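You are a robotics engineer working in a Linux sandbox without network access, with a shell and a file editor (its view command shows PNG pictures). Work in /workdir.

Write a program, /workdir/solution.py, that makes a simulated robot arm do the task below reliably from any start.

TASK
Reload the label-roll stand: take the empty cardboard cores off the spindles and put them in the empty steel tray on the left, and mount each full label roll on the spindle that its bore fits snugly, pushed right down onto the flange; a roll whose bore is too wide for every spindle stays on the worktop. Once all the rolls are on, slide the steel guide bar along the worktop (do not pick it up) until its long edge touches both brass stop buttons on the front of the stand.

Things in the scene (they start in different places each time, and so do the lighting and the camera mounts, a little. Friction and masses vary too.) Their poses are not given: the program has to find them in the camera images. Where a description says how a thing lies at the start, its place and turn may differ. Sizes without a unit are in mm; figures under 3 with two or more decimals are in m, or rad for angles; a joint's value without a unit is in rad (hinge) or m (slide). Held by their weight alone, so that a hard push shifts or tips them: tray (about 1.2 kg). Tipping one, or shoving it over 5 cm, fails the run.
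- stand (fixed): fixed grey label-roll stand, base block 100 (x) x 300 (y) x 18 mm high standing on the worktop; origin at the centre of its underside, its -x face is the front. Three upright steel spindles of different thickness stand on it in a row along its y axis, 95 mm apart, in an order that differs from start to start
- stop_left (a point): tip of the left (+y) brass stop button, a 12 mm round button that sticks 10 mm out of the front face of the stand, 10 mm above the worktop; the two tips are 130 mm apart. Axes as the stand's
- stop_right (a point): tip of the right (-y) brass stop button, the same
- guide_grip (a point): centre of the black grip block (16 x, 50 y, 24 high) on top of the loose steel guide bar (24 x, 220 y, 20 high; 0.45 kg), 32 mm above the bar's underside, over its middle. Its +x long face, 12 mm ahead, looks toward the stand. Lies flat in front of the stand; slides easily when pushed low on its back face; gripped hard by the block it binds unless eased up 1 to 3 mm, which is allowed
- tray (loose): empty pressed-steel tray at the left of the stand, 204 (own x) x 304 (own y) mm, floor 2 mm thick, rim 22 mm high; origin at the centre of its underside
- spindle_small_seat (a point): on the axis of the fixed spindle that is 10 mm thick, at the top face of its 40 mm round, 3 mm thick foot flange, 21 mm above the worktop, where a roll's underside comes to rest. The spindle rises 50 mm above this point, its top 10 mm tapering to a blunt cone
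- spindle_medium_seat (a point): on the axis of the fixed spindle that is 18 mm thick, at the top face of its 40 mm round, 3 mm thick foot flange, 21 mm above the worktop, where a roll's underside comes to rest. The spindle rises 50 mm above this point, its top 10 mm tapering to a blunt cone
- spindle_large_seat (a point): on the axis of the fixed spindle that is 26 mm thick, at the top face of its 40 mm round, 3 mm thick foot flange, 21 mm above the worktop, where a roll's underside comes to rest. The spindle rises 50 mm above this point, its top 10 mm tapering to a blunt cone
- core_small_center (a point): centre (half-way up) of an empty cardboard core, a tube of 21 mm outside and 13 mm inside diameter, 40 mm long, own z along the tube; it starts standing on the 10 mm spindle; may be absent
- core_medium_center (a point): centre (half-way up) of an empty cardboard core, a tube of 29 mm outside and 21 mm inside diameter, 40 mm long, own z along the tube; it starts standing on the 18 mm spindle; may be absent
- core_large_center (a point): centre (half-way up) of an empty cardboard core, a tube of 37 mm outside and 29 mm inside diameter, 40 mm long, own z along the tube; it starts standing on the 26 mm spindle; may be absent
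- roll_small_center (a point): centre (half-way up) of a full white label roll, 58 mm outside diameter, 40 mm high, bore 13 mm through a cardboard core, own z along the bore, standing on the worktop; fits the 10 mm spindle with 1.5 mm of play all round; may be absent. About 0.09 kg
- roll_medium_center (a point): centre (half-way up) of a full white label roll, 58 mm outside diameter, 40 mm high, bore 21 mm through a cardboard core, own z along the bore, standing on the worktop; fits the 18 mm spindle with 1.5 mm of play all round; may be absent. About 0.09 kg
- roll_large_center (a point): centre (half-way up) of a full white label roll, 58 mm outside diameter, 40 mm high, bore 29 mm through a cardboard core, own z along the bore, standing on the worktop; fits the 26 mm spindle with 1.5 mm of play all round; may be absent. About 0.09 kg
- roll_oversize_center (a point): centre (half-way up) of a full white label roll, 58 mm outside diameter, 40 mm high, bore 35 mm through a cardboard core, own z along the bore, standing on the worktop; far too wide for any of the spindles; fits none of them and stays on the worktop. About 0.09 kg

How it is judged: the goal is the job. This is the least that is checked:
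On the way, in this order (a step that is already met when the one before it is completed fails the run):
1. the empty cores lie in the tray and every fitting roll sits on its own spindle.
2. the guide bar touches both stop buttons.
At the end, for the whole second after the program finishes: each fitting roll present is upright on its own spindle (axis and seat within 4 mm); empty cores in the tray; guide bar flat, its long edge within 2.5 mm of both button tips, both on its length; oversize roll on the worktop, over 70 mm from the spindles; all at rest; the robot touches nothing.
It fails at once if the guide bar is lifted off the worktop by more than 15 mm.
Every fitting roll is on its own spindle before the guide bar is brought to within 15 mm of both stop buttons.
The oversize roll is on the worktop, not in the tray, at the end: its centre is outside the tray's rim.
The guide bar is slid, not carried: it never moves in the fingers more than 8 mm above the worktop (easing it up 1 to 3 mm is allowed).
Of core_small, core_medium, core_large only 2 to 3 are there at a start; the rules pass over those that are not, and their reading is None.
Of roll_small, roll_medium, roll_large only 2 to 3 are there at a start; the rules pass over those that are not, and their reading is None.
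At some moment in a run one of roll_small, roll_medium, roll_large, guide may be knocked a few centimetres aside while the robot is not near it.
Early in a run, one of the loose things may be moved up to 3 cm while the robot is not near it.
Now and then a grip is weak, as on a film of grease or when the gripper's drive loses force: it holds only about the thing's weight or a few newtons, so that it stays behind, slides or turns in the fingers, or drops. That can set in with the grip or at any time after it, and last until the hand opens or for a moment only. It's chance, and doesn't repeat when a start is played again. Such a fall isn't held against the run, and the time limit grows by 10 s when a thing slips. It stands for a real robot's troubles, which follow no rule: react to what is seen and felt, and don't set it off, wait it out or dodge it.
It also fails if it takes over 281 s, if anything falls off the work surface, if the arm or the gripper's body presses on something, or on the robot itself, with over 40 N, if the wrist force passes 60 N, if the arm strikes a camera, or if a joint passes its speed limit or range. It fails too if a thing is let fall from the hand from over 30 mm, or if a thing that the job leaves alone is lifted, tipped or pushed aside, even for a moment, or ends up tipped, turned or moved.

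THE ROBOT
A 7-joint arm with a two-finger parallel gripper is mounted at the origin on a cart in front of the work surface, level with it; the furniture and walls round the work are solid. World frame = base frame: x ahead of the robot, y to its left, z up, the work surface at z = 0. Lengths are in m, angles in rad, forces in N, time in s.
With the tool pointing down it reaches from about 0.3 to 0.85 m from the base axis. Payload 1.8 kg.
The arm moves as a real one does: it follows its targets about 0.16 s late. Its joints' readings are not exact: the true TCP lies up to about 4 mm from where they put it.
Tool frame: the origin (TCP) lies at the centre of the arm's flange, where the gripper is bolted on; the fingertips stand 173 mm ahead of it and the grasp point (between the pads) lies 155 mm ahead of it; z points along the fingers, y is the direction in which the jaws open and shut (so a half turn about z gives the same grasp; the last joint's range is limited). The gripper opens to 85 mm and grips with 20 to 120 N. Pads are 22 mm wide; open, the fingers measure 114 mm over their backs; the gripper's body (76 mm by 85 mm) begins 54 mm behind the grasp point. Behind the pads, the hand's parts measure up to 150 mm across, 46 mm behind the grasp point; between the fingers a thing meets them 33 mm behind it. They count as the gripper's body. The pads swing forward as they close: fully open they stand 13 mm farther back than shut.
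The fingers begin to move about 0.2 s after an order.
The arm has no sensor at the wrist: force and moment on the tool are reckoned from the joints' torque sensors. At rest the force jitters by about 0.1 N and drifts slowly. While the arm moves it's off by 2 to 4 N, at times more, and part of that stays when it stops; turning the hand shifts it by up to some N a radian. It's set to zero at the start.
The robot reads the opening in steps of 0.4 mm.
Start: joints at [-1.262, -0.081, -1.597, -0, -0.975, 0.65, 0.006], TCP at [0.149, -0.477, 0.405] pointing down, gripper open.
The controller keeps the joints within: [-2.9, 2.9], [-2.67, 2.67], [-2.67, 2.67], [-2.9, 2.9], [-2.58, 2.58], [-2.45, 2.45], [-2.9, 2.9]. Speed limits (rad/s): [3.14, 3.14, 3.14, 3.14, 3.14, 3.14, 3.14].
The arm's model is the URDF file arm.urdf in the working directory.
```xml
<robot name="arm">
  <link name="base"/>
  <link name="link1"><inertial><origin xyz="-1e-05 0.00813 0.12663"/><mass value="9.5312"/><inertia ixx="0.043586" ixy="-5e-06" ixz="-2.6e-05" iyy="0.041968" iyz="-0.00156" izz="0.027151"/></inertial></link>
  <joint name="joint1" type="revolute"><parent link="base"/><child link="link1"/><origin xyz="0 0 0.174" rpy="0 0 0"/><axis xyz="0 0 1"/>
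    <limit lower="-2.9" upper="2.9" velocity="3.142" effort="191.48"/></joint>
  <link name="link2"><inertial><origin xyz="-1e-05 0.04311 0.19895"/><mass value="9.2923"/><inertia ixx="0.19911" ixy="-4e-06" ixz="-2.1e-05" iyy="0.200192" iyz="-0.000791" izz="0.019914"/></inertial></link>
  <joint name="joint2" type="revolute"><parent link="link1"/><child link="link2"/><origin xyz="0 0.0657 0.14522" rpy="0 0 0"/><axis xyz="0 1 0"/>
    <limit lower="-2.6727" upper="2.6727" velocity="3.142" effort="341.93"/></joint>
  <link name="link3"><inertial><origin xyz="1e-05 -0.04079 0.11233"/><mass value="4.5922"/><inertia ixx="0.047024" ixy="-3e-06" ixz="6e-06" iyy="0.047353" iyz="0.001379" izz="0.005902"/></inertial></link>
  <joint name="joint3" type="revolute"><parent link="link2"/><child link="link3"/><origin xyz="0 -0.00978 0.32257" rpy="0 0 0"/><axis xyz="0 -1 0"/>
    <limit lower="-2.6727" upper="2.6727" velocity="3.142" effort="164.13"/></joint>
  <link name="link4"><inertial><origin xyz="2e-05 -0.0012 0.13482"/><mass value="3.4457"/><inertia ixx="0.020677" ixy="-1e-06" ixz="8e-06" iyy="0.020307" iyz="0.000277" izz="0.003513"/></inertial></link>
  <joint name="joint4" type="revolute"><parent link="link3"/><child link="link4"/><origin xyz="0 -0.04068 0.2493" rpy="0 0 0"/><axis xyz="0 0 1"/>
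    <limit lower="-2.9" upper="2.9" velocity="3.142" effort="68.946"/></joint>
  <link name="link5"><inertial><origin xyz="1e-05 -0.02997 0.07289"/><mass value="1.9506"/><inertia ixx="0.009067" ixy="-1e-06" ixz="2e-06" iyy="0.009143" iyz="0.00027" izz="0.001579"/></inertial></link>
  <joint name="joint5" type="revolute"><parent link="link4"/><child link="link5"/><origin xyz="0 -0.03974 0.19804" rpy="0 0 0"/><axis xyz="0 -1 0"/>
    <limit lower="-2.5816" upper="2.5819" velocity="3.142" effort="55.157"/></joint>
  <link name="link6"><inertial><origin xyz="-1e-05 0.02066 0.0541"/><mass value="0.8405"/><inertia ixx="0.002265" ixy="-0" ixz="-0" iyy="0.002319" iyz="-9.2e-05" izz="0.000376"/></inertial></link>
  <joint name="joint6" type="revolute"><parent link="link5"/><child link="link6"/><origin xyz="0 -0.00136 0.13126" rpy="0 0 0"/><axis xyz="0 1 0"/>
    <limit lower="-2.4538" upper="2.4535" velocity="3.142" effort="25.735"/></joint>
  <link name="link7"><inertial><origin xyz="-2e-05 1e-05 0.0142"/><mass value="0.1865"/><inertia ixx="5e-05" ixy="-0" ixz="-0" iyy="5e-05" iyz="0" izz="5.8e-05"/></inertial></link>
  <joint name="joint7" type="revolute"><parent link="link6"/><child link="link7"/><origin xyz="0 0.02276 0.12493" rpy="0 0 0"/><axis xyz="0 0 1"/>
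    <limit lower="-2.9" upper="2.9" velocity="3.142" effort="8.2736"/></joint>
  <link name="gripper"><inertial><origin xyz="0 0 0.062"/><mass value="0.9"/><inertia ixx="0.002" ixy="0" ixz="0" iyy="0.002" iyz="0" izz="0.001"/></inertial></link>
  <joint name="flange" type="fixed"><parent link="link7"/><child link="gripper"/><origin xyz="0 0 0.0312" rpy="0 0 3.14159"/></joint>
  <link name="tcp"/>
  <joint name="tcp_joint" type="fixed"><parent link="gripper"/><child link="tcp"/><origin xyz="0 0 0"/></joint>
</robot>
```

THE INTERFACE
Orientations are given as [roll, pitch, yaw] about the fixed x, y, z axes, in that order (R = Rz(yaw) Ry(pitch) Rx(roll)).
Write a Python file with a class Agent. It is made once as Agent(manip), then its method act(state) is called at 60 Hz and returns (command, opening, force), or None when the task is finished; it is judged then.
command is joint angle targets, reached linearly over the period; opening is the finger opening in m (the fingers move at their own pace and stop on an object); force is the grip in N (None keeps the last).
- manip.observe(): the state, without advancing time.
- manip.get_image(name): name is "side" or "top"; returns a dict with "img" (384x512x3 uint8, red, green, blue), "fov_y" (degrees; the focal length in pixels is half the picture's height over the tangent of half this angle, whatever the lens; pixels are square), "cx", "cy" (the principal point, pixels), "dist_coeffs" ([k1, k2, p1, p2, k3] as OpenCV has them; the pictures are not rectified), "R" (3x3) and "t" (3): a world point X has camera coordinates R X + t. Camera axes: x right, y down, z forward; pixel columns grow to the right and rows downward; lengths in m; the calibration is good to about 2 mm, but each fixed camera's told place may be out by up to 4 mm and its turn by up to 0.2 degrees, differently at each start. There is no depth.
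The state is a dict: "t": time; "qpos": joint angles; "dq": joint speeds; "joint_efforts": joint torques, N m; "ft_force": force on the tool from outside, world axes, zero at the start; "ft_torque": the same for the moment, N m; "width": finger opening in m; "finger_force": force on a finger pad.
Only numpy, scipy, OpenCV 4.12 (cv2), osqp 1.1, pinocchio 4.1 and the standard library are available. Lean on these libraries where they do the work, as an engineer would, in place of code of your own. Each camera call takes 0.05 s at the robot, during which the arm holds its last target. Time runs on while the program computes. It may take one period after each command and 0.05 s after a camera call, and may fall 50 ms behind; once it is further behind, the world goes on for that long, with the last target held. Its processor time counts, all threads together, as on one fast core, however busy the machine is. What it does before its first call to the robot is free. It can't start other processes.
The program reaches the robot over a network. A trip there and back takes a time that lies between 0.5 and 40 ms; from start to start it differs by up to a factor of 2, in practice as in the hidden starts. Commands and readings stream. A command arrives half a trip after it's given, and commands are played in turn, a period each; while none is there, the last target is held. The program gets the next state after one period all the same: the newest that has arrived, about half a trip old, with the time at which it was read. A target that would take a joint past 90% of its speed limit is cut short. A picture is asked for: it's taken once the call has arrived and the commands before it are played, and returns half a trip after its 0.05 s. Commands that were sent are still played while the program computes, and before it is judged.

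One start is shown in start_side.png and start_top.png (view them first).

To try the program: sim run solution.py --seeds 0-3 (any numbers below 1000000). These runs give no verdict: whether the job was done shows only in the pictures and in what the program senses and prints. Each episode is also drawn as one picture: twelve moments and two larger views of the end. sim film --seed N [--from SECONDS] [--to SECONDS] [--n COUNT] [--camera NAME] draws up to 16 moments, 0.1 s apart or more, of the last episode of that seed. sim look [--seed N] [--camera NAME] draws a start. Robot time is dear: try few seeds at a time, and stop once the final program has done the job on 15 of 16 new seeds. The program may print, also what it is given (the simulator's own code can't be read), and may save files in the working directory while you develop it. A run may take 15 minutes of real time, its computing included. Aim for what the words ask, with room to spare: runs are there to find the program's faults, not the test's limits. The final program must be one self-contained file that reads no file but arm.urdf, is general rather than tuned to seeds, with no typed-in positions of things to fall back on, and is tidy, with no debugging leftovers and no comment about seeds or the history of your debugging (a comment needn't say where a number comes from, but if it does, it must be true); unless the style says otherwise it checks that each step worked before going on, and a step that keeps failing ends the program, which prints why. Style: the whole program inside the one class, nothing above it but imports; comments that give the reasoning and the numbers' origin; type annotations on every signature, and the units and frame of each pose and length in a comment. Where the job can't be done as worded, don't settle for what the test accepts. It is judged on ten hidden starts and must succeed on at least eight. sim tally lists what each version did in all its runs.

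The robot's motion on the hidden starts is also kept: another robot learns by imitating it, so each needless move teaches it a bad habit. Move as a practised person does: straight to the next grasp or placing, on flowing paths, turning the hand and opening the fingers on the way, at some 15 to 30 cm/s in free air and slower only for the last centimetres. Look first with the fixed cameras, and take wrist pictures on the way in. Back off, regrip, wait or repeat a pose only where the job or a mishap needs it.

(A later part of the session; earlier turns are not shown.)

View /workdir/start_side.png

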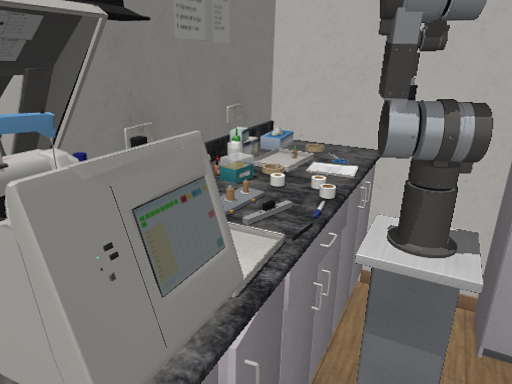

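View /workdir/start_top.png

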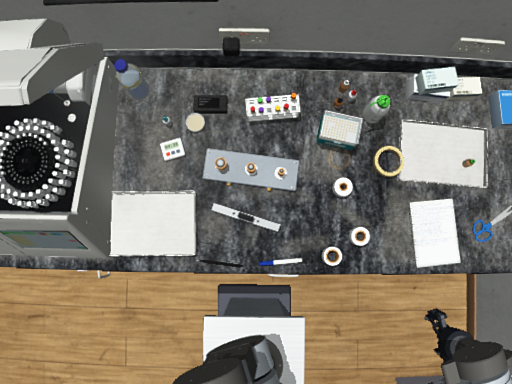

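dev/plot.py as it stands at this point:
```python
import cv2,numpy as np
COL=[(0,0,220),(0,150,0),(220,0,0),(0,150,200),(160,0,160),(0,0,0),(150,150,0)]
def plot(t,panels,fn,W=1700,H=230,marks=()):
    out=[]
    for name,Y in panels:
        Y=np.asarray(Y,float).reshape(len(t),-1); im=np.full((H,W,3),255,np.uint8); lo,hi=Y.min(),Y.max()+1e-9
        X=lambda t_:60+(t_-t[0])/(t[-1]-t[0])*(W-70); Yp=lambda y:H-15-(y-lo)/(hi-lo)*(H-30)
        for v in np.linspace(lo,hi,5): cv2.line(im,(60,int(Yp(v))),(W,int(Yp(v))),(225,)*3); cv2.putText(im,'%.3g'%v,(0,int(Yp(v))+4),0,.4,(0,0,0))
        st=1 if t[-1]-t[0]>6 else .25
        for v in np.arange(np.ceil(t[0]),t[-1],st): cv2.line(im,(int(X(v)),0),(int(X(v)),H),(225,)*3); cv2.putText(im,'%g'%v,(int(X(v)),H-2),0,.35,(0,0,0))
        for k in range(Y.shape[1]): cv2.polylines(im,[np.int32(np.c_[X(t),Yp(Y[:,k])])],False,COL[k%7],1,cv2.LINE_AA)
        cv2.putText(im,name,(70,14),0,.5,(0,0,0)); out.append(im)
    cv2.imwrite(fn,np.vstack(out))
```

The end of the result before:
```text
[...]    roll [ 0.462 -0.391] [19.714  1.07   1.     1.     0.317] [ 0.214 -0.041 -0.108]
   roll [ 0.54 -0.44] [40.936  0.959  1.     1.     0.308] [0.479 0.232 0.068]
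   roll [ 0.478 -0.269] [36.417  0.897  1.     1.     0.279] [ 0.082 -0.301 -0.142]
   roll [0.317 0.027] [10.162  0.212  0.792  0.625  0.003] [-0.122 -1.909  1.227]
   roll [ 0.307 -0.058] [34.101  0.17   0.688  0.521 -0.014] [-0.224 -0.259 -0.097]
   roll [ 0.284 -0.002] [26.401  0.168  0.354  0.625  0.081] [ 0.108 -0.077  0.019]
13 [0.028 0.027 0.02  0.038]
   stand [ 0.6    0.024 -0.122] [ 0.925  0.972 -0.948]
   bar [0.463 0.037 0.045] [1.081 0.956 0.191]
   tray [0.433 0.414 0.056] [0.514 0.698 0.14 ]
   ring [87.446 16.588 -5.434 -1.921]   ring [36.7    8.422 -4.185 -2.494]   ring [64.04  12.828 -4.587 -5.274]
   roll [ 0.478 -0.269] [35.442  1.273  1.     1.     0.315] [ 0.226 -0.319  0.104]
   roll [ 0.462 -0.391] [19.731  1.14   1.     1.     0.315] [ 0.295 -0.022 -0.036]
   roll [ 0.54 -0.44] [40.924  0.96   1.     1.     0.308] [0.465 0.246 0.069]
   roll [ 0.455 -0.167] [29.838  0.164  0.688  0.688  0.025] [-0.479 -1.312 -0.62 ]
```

```bash
cd /workdir; cat > solution.py <<'E'
from collections import deque
from typing import Any, Generator, Iterator, Optional, Sequence

import cv2
import numpy as np
import pinocchio as pin


class Agent:
    RATE = 60
    LAG = 10
    GRASP_AHEAD = 0.155
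    SIZES = ("small", "medium", "large")
    BORE = {"small": 0.013, "medium": 0.021, "large": 0.029, "oversize": 0.035}
    WALL = 0.004
    PLAY = 0.0015
    ROLL = 0.058
    HEIGHT = 0.040
    SEAT = 0.021
    TIP = 0.071
    HOLD = 0.027
    CARRY = 0.120
    FAST, BRISK, SLOW, CREEP = 0.28, 0.13, 0.03, 0.016
    TRIES = 4

    def __init__(self, manip: Any) -> None:
        cv2.setNumThreads(1)
        self._manip = manip
        self._model = pin.buildModelFromUrdf("arm.urdf")
        self._data = self._model.createData()
        self._tcp = self._model.getFrameId("tcp")
        self._opening, self._grip = 0.085, 20.0
        self._forces = deque(maxlen=30)
        self._sent = deque(maxlen=self.LAG + 1)
        self._shift = np.zeros(2)
        self._shift_cov = np.eye(2) * 0.004 ** 2
        self._job = self._work()

    def act(self, state: dict) -> Optional[tuple]:
        self._state = state
        self._forces.append(np.array(state["ft_force"]))
        try:
            next(self._job)
        except StopIteration:
            return None
        except RuntimeError as reason:
            print(f"Stopped at {state['t']:.1f} s: {reason}")
            return None
        self._sent.append(self._pose.copy())
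        self._q = self._solve(self._pose)
        return self._q.copy(), self._opening, self._grip

    # ---- job
    def _work(self):
        self._q = np.array(self._state["qpos"])
        self._pose = self._measured()
        self._survey()
        for turn, size in enumerate(list(self._cores)):
            yield from self._remove_core(size, turn)
        while True:
            todo = [s for s in self.SIZES if s in self._rolls]
            if not todo:
                break
            yield from self._mount(todo[0])
        yield from self._slide_bar()

    def _remove_core(self, size, turn):
        outer = self.BORE[size] + 2 * self.WALL
        spindle = self._spindles[size]
        yaw = self._stand[2] + (turn % 2) * np.pi / 2 * (1 if spindle[1] > 0 else -1)
        z = self.SEAT + self.HOLD + 0.003
        at = spindle + self._shift
        self._opening, self._grip = outer + 0.028, 20.0
        yield from self._reach(at, z, yaw, self.TIP + 0.018)
        yield from self._wait(0.15)
        rest = self._force(6)
        yield from self._close()
        yield from self._wait(0.1)
        jaw = self._rot(yaw)[:, 1]
        push = (self._force(4) - rest)[:2] @ jaw
        here = self._measured()[:2]
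        gap = self._state["width"] - outer
        side = np.clip(push / 3.0, -1, 1) if abs(push) > 1.5 else 0.0
        found = here @ jaw + side * (self.PLAY + max(gap, 0) / 2)
        self._note("core", size, "push", push, "gap", gap * 1e3, "defl", (here - at) @ jaw * 1e3, "off", (found - at @ jaw) * 1e3, self._force(4) - rest)
        self._learn(jaw, found - spindle @ jaw, 0.0008)
        at = at + jaw * (found - at @ jaw)
        spot = self._tray[:2] + self._rot(self._tray[2]) @ [0.05 * (1 - turn), -0.100] + self._shift
        low = z - self.SEAT + 0.002
        yaw2 = self._tray[2]
        route = [([*at, z + 0.004, yaw], 0.03), ([*at, self.CARRY + 0.008, yaw], 0.10),
                 ([*spot, self.CARRY - 0.01, yaw2], self.FAST), ([*spot, low + 0.008, yaw2], self.BRISK), ([*spot, low + 0.001, yaw2], self.SLOW)]
        yield from self._glide(route)
        self._opening = outer + 0.014
        self._look()
        yield from self._released(outer)

    def _mount(self, size):
        xy = self._rolls[size]
        yaw = self._free_yaw(xy)
        at = xy + self._shift
        self._opening, self._grip = 0.080, 30.0
        yield from self._reach(at, self.HOLD, yaw, self.HEIGHT + 0.012)
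        yield from self._close()
        self._note("roll", size, xy, "yaw", yaw, "w", self._state["width"], self._state["finger_force"])
        to = self._spindles[size] + self._shift
        yaw2 = np.clip(yaw, self._stand[2] - 0.6, self._stand[2] + 0.6)
        top, seat = self.TIP + self.HOLD, self.SEAT + self.HOLD
        route = [([*at, self.CARRY, yaw], self.BRISK), ([*to, self.CARRY + 0.006, yaw2], self.FAST),
                 ([*to, top + 0.006, yaw2], 0.06), ([*to, top - 0.012, yaw2], self.CREEP),
                 ([*to, seat + 0.007, yaw2], 0.05), ([*to, seat - 0.008, yaw2], 0.012)]
        give = np.zeros(2)
        rest = None
        for _ in self._glide(route):
            if rest is None and self._pose[2] < top + 0.004 and np.linalg.norm(self._pose[:2] - to) < 0.001:
                rest = self._force(20)
            if rest is not None:
                f = self._force(3) - rest
                side = np.linalg.norm(f[:2])
                give += f[:2] / max(side, 1e-6) * max(side - 2.0, 0) * 0.0006 / self.RATE
                self._pose[:2] += give
                if f[2] > (8 if self._pose[2] < seat + 0.006 else 18):
                    break
            yield
        m = self._measured()
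        self._note("seat", size, "dz", (m[2] - seat) * 1e3, "give(tool)", give @ self._rot(yaw2) * 1e3, f)
        if m[2] > seat + 0.006:
            raise RuntimeError("blocked")
        self._pose[2] = m[2]
        self._opening = 0.072
        del self._rolls[size]
        yield from self._wait(0.05)
        self._look()
        yield from self._released(self.ROLL)

    def _slide_bar(self):
        bar = self._bar
        at, yaw, z = bar[:2] + self._shift, bar[2] + np.pi / 2, 0.044
        if yaw - self._pose[3] > np.pi / 2:
            yaw -= np.pi
        self._opening, self._grip = 0.044, 30.0
        yield from self._reach(at, z, yaw, 0.044 + 0.018)
        yield from self._close()
        ahead = self._rot(self._stand[2])[:, 0]
        goal = self._stand[:2] - 0.072 * ahead + self._shift
        yaw2 = yaw + self._stand[2] - bar[2]
        z += 0.0015
        route = [([*at, z, yaw], 0.01), ([*(goal - 0.012 * ahead), z, yaw2], 0.10), ([*(goal + 0.008 * ahead), z, yaw2], 0.012)]
        rest = None
        for _ in self._glide(route):
            if rest is None and (goal - self._pose[:2]) @ ahead < 0.006:
                rest = self._force(15)
            if rest is not None and (rest - self._force(3))[:2] @ ahead > 7:
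                break
            yield
        yield from self._wait(0.15)
        self._note("bar", (self._measured()[:2] - goal) @ ahead * 1e3, self._force(3) - rest, self._state["ft_torque"])
        self._pose[2] -= 0.0015
        self._pose[:2] = self._measured()[:2]
        self._opening = 0.030
        yield from self._released(0.016)
        x, y, _, yaw = self._pose
        yield from self._glide([([x, y, 0.11, yaw], self.BRISK), ([x - 0.15, y, 0.13, yaw], self.FAST)])
        self._look()
        self._note("final", (self._bar[:2] - self._stand[:2]) @ self._rot(self._stand[2]) * 1e3, self._bar[2] - self._stand[2])

    def _note(self, *a):
        pass

    def _learn(self, axis, value, sigma):
        gain = self._shift_cov @ axis / (axis @ self._shift_cov @ axis + sigma ** 2)
        self._shift = self._shift + gain * (value - axis @ self._shift)
        self._shift_cov = self._shift_cov - np.outer(gain, axis @ self._shift_cov)

    # ---- motion
    def _measured(self):
        pin.framesForwardKinematics(self._model, self._data, np.array(self._state["qpos"]))
        tool = self._data.oMf[self._tcp]
        return np.r_[tool.translation + self.GRASP_AHEAD * tool.rotation[:, 2], np.arctan2(tool.rotation[1, 0], tool.rotation[0, 0])]

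    def _solve(self, pose):
        turn = pin.rpy.rpyToMatrix(np.pi, 0.0, pose[3])
        flange = pose[:3] - self.GRASP_AHEAD * turn[:, 2]
        q, free = self._q.copy(), [0, 1, 2, 3, 4, 6]
        for _ in range(2):
            jacobian = pin.computeFrameJacobian(self._model, self._data, q, self._tcp, pin.LOCAL_WORLD_ALIGNED)
            pin.framesForwardKinematics(self._model, self._data, q)
            tool = self._data.oMf[self._tcp]
            error = np.r_[flange - tool.translation, pin.log3(turn @ tool.rotation.T)]
            q[free] += np.linalg.solve(jacobian[:, free], error)
        return q

    def _force(self, count):
        return np.mean(list(self._forces)[-count:], axis=0)

    def _wait(self, seconds):
        for _ in range(round(seconds * self.RATE)):
            yield

    def _glide(self, route):
        poses, times = [self._pose.copy()], [0.0]
        for pose, speed in route:
            step = np.array(pose) - poses[-1]
            times.append(times[-1] + max(np.linalg.norm(step[:3]) / speed, abs(step[3]) / 1.5, 1e-3))
            poses.append(np.array(pose))
        window = np.hanning(27)[1:-1]
        clock = np.arange(1 - len(window), times[-1] * self.RATE + len(window)) / self.RATE
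        path = np.array([np.convolve(np.interp(clock, times, axis), window / window.sum(), "valid") for axis in np.transpose(poses)]).T
        for pose in path:
            self._pose = pose.copy()
            yield

    def _reach(self, xy, z, yaw, touch):
        x, y, height, turn = self._pose
        route = [([x, y, self.CARRY, turn], self.BRISK)] if height < self.CARRY - 0.01 else []
        route += [([*xy, self.CARRY + 0.01, yaw], self.FAST), ([*xy, touch + 0.006, yaw], self.BRISK), ([*xy, touch - 0.006, yaw], self.SLOW), ([*xy, z, yaw], 0.07)]
        yield from self._glide(route)

    def _close(self):
        self._opening = 0.0
        widths = deque(maxlen=6)
        for tick in range(2 * self.RATE):
            yield
            widths.append(self._state["width"])
            if tick > 20 and np.ptp(widths) < 0.0005:
                return

    def _released(self, width):
        for _ in range(self.RATE):
            yield
            if self._state["width"] > width + 0.004:
                return

    # ---- sight
    def _picture(self):
        view = self._manip.get_image("top")
        view["rgb"] = view["img"].astype(np.float32)
        return view

    def _survey(self):
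        view = self._view = self._picture()
        self._stand = self._find_box(view, (.1, .3), .018, np.array([.58, 0]), (.2, .25), np.radians(np.arange(-30, 31, 3)))[0]
        seats = [self._stand[:2] + self._rot(self._stand[2]) @ [0, 0.095 * k] for k in (1, 0, -1)]
        self._spindles, self._cores = {}, []
        for seat in seats:
            area, radius, _ = self._ring(view, seat, 0.061)
            if area > 5:
                size = min(self.SIZES, key=lambda s: abs((self.BORE[s] + self.WALL) / 2 - radius))
                self._cores.append(size)
                self._spindles[size] = seat
            else:
                bare = seat
        for size in self.SIZES:
            if size not in self._spindles:
                self._spindles[size] = bare
        self._cores.reverse()
        self._rolls = {}
        self._bar = self._find_box(view, (.024, .22), .02, self._stand[:2] - [.14, 0], (.14, .16), np.radians(np.arange(-60, 61, 2.5)))[0]
        self._tray = self._find_box(view, (.204, .304), .022, self._stand[:2] + [-.15, .33], (.16, .16), np.radians(np.arange(-30, 31, 3)), True)[0]
        self._rolls = self._see_rolls(view)
        self._note("survey", self._stand, self._cores, self._rolls)

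    def _see_rolls(self, view):
        return {min(self.BORE, key=lambda s: abs(self.BORE[s] + 0.006 - d / 1e3)): c for c, d, s, q, q2, card, _ in self._find_rolls(view) if s > 0.4 and q > 0.8 and card > 0.15}

    def _look(self):
        view = self._view = self._picture()
        seen = self._see_rolls(view)
        for size in self._rolls:
            if size in seen:
                self._rolls[size] = seen[size]
        pose, score, q, _ = self._find_box(view, (.024, .22), .02, self._stand[:2] - [.14, 0], (.14, .16), np.radians(np.arange(-60, 61, 2.5)))
        if score > 0.45 and q > 0.8:
            self._bar = pose
        self._note("look", seen, pose, score, q)

    def _free_yaw(self, xy):
        others = np.array([p for p in self._rolls.values() if p is not xy])
        best = None
        for yaw in sorted(np.radians(np.arange(-90, 90, 5)), key=abs):
            jaw = self._rot(yaw)[:, 1]
            clear = min(np.linalg.norm(others - (xy + s * 0.048 * jaw), axis=1).min() for s in (-1, 1))
            if best is None or min(clear, 0.06) > best[0]:
                best = (min(clear, 0.06), yaw)
        return best[1]

E
sed -n '/def _project/,$p' dev/per.py >> solution.py
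cat > dev/wrap.py <<'E'

import pickle, time
np.set_printoptions(precision=3, suppress=True, linewidth=200)
_Base = Agent
class Agent(_Base):
    def __init__(s, m):
        super().__init__(m); s.L=[]; s.V=[]
    def _note(s,*a): print('%.1f'%s._state['t'],*[round(x,3) if isinstance(x,float) else x for x in a])
    def _picture(s,*a):
        v=super()._picture(*a); s.V.append((s._state['t'],{k:x for k,x in v.items() if k!='rgb'})); return v
    def act(s, st):
        r=super().act(st)
        if r is None:
            s.V.append((st['t'],s._manip.get_image('top')));s.V.append((st['t'],s._manip.get_image('side')))
            fn='%d_%d'%(s._stand[0]*1e3,s._stand[1]*1e3); print('log',fn)
            pickle.dump((np.array(s.L),s.V),open('/workdir/dev/log/%s.pkl'%fn,'wb'))
        else: s.L.append(np.r_[st['t'],s._pose[:4],s._measured()[:4],st['ft_force'],st['ft_torque'],s._opening,st['width'],st['finger_force']])
        return r
E
mkdir -p dev/log; cat > dev/go.sh <<'E'
cd /workdir; cat solution.py dev/wrap.py > dev/try.py; sim run dev/try.py --seeds $1
E
cat > dev/pl.py <<'E'
from plot import *; import pickle,sys
L,V=pickle.load(open(f'/workdir/dev/log/{sys.argv[1]}.pkl','rb')); t=L[:,0]
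a,b=(float(sys.argv[2]),float(sys.argv[3])) if len(sys.argv)>2 else (0,999)
m=(t>a)&(t<b); l=L[m]
e=np.array([l[:,5+j]-np.interp(l[:,0]-.165,t,L[:,1+j]) for j in range(3)]).T*1e3
plot(l[:,0],[('z mm',l[:,[3,7]]*1e3),('err',np.clip(e,-8,8)),('F',l[:,9:12]),('M',l[:,12:15]),('w',l[:,15:17]*1e3),('ff',l[:,17])],'/workdir/dev/a.png')
E
time sh dev/go.sh 0-1
```

```text
seed 0: ran (60.74 s)
  peaks (forces smoothed over 0.04 s; joint_speed as a share of its limit): {'wrist_N': 40.85, 'joint_speed': 0.56}
  printed:
    0.0 survey [ 0.638 -0.035 -0.148] ['medium', 'small', 'large'] {'small': array([ 0.551, -0.392]), 'oversize': array([ 0.488, -0.201]), 'medium': array([ 0.539, -0.3  ]), 'large': array([ 0.437, -0.438])}
    4.5 core medium push 0.648 gap -1.784 defl -0.158 off -0.158 [-0.25   0.692  0.018]
    7.9 look {'oversize': array([ 0.488, -0.201]), 'small': array([ 0.551, -0.392]), 'medium': array([ 0.539, -0.3  ]), 'large': array([ 0.437, -0.438])} [ 0.502 -0.032 -0.368] 1.028595 0.989
    12.3 core small push -1.074 gap -1.344 defl 0.054 off 0.054 [-0.973  0.757  0.522]
    15.6 look {'small': array([ 0.551, -0.392]), 'oversize': array([ 0.488, -0.201]), 'medium': array([ 0.539, -0.3  ]), 'large': array([ 0.437, -0.438])} [ 0.502 -0.031 -0.367] 1.0490155 1.0
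    19.8 core large push -0.078 gap -1.846 defl 0.047 off 0.047 [-0.213 -0.047  1.508]
    22.9 look {'oversize': array([ 0.488, -0.201]), 'small': array([ 0.551, -0.392]), 'medium': array([ 0.539, -0.3  ]), 'large': array([ 0.437, -0.438])} [ 0.502 -0.031 -0.368] 1.0477912 1.0
    28.2 roll small [ 0.551 -0.392] yaw -0.524 w 0.057 31.956
    33.4 seat small dz 0.64 give(tool) [-0.009 -0.007] [-1.573  0.349  8.198]
    33.5 look {'oversize': array([ 0.488, -0.201]), 'medium': array([ 0.539, -0.3  ]), 'large': array([ 0.437, -0.438])} [ 0.502 -0.032 -0.369] 0.51648724 0.644
    37.3 roll medium [ 0.539 -0.3  ] yaw 0.0 w 0.056 34.728
    41.9 seat medium dz 0.7 give(tool) [-0.001 -0.   ] [-2.11  -0.313  8.455]
    41.9 look {'oversize': array([ 0.488, -0.201]), 'large': array([ 0.437, -0.438])} [ 0.523  0.022 -0.368] 0.3505603 0.756
    46.1 roll large [ 0.437 -0.438] yaw 0.0 w 0.058 32.477
    51.9 seat large dz 0.94 give(tool) [-0.025 -0.043] [-2.492 -2.131  8.755]
    51.9 look {'oversize': array([ 0.488, -0.201])} [ 0.492 -0.056 -0.368] 0.5041904 0.811
    57.8 bar -0.333 [-8.364  0.82  10.467] [-1.876  3.837  1.118]
    59.3 look {'oversize': array([ 0.489, -0.201]), 'small': array([ 0.64 , -0.036])} [ 0.57   0.005 -0.171] 0.7735374 0.956
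    59.3 final [-72.896  30.499] -0.024
    log 637_-35
seed 1: stopped at 55.08 s: the force at the wrist passed 60 N (55.08 s)
  peaks (forces smoothed over 0.04 s; joint_speed as a share of its limit): {'wrist_N': 61.74, 'joint_speed': 0.48}
  printed:
    0.0 survey [ 0.631 -0.005  0.135] ['small', 'large', 'medium'] {'medium': array([ 0.33, -0.32]), 'oversize': array([ 0.52 , -0.232]), 'small': array([ 0.435, -0.374]), 'large': array([ 0.536, -0.433])}
    4.6 core small push -7.003 gap -1.344 defl -3.28 off -4.78 [ 0.219 -7.037  0.422]
    8.0 look {'medium': array([ 0.33, -0.32]), 'oversize': array([ 0.52 , -0.232]), 'small': array([ 0.435, -0.374]), 'large': array([ 0.536, -0.433])} [ 0.492 -0.006  0.285] 0.98212993 0.967
    12.2 core large push 1.937 gap -1.846 defl 1.929 off 2.897 [1.948 0.05  0.546]
    15.3 look {'medium': array([ 0.33, -0.32]), 'oversize': array([ 0.52 , -0.232]), 'small': array([ 0.435, -0.374]), 'large': array([ 0.536, -0.433])} [ 0.492 -0.006  0.286] 0.98177373 0.967
    19.4 core medium push 0.084 gap -1.784 defl -0.058 off -0.058 [0.275 0.122 1.262]
    22.3 look {'medium': array([ 0.33, -0.32]), 'oversize': array([ 0.52 , -0.232]), 'small': array([ 0.435, -0.374]), 'large': array([ 0.536, -0.433])} [ 0.492 -0.006  0.285] 0.98180926 0.967
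    27.4 roll small [ 0.435 -0.374] yaw 0.0 w 0.057 32.137
    32.5 seat small dz 1.181 give(tool) [-0.019  0.011] [-2.956  1.094  8.93 ]
    32.5 look {'medium': array([ 0.33, -0.32]), 'oversize': array([ 0.52 , -0.232]), 'large': array([ 0.536, -0.433])} [ 0.501  0.148 -0.32 ] 0.25414017 0.4
    36.8 roll medium [ 0.33 -0.32] yaw 0.0 w 0.056 32.633
    42.3 seat medium dz 1.348 give(tool) [-0.001 -0.   ] [-2.075 -0.359  8.53 ]
    42.4 look {'large': array([ 0.494, -0.371]), 'oversize': array([ 0.52 , -0.232]), 'small': array([ 0.647, -0.101])} [ 0.524 -0.138  0.198] 0.31726494 0.389
    47.0 roll large [ 0.494 -0.371] yaw 0.0 w 0.056 32.215
    52.2 seat large dz 0.794 give(tool) [-0.011 -0.002] [-2.706 -0.457  8.703]
    52.3 look {'oversize': array([ 0.52 , -0.232])} [ 0.524 -0.138  0.198] 0.31196815 0.344
seed 0 drawn, picture: /workdir/pics/film_15_0.png
seed 1 drawn, picture: /workdir/pics/film_15_1.png
2 run

real	2m40.965s
user	0m0.041s
sys	0m0.017s
```

View /workdir/pics/film_15_1.png

```bash
cd /workdir/dev; ls log; python3 pl.py 637_-35 44 61; cd ..; sim film --seed 1 --from 51 --to 55.1 --n 8
```

View /workdir/dev/a.png

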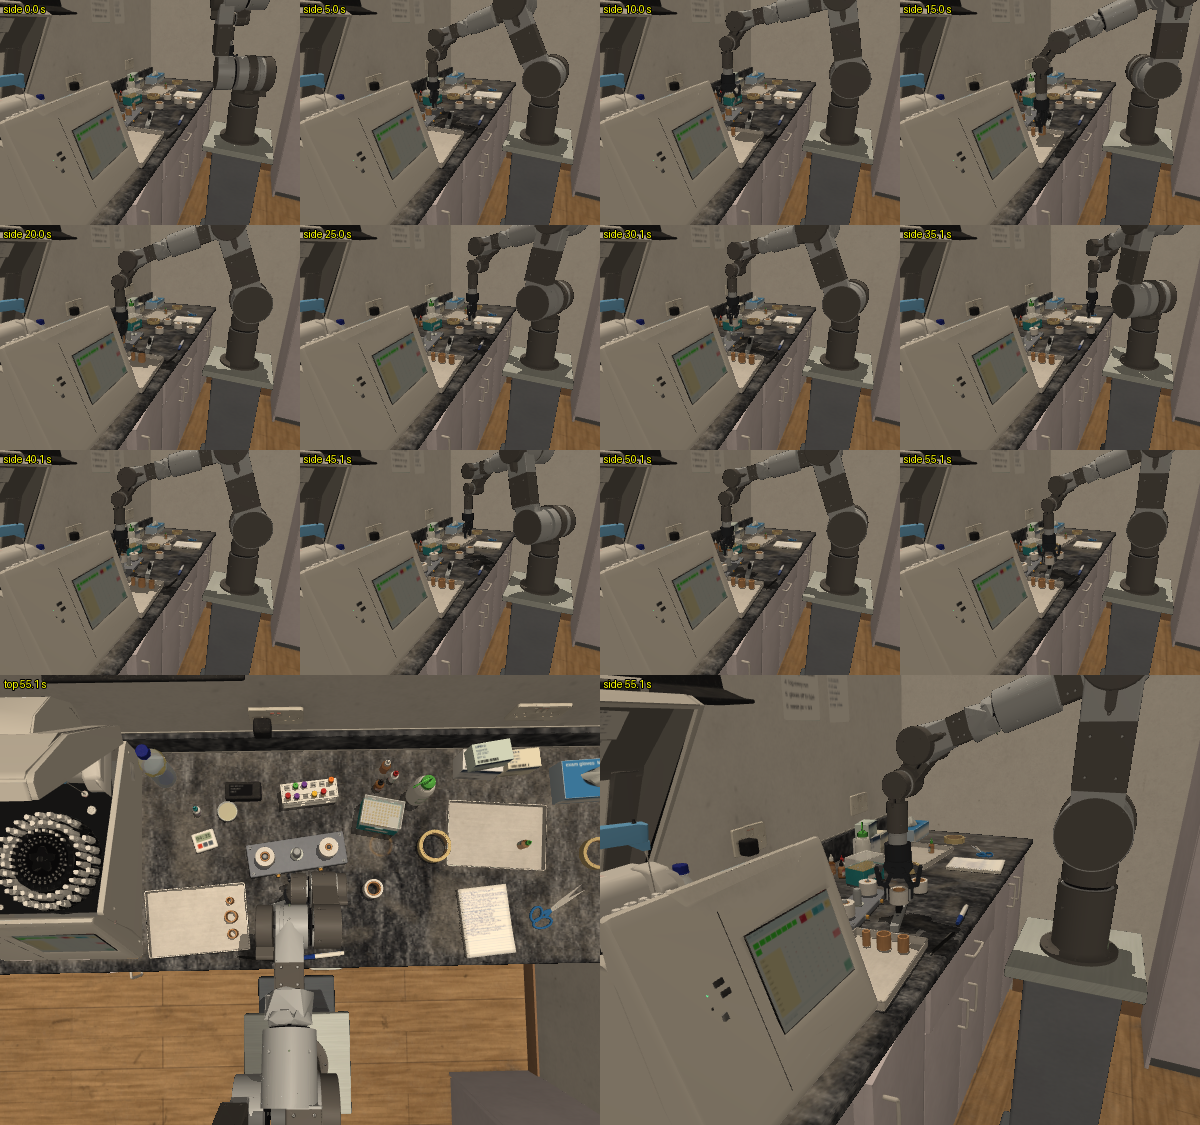

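```text
637_-35.pkl
picture: /workdir/pics/part_0_1.png
```

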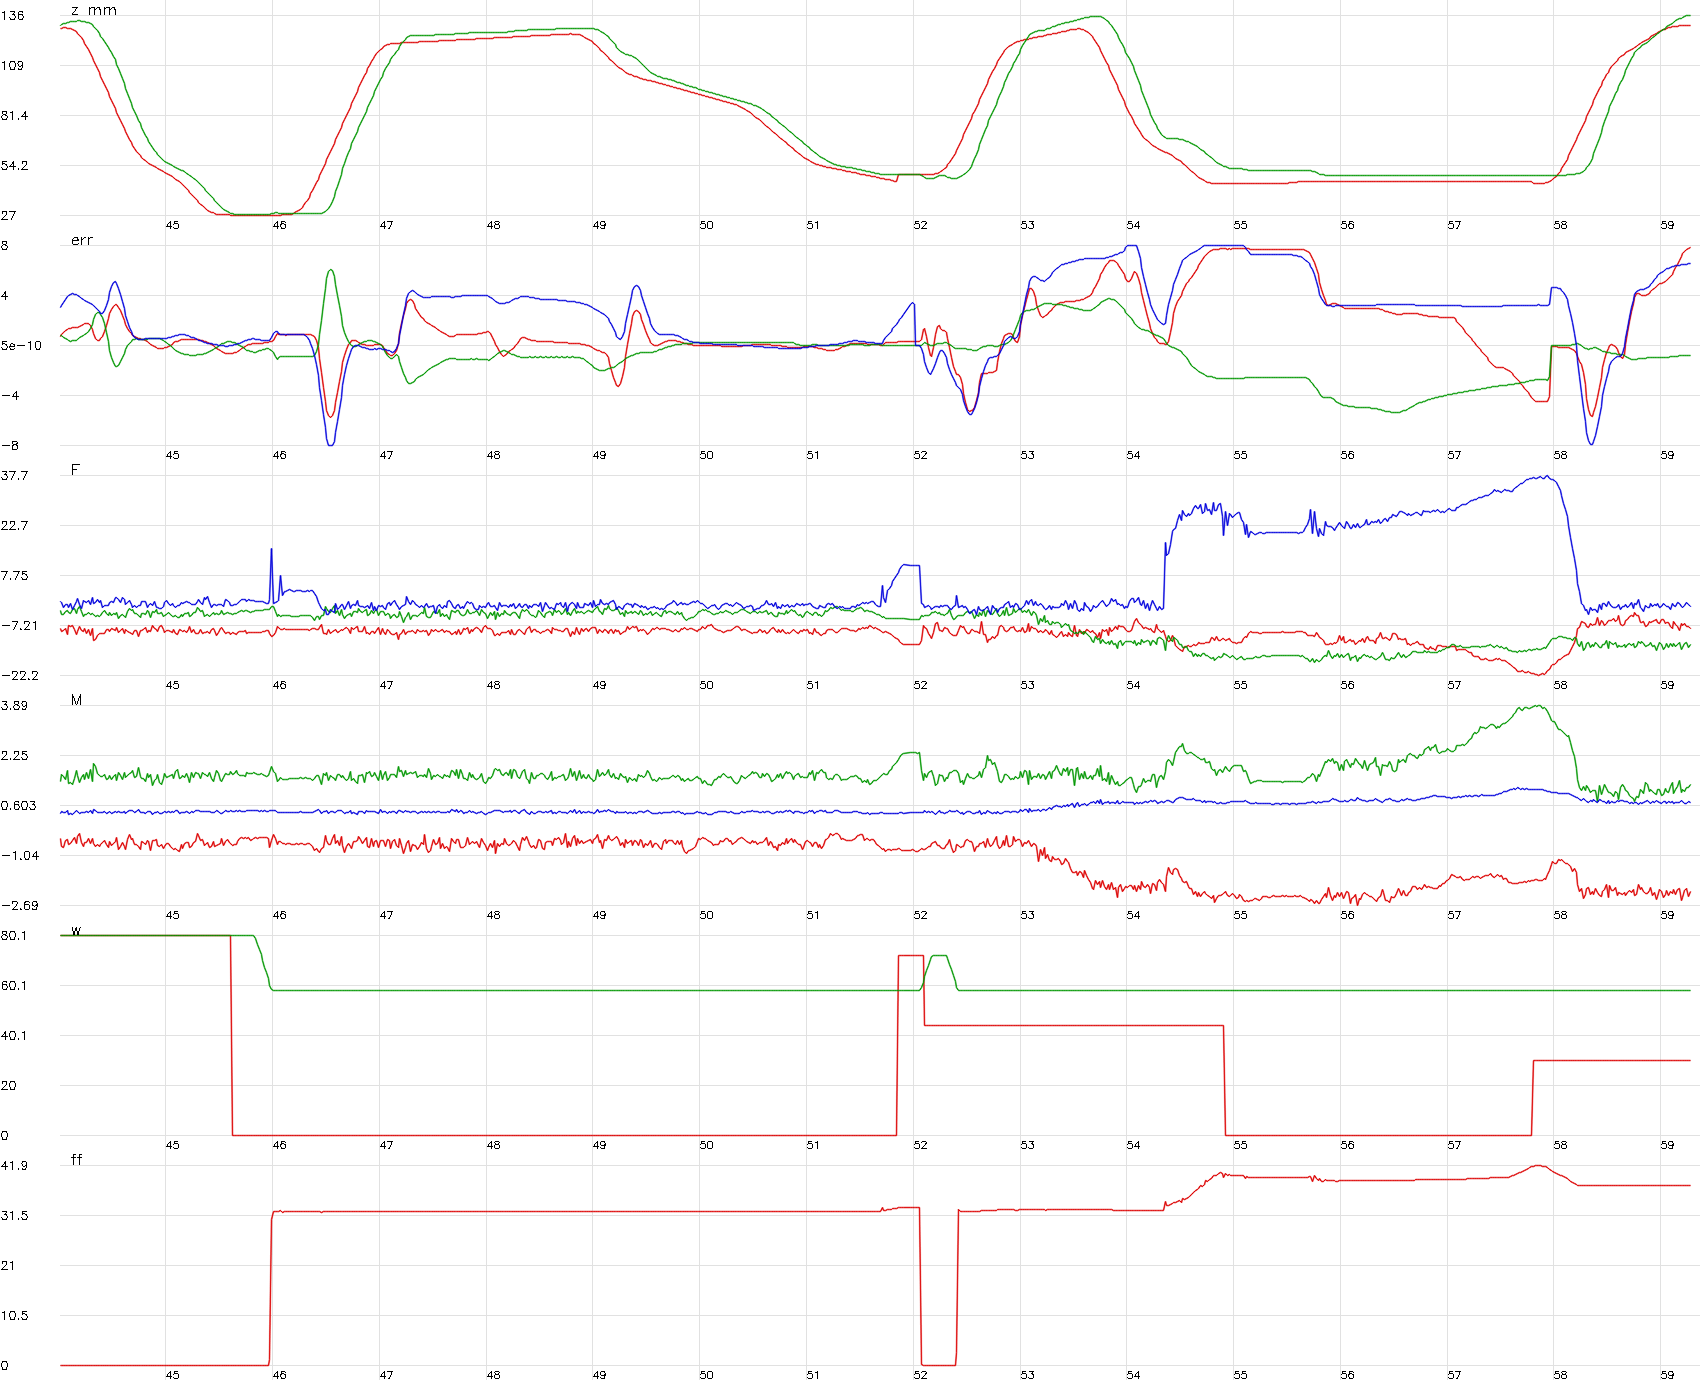

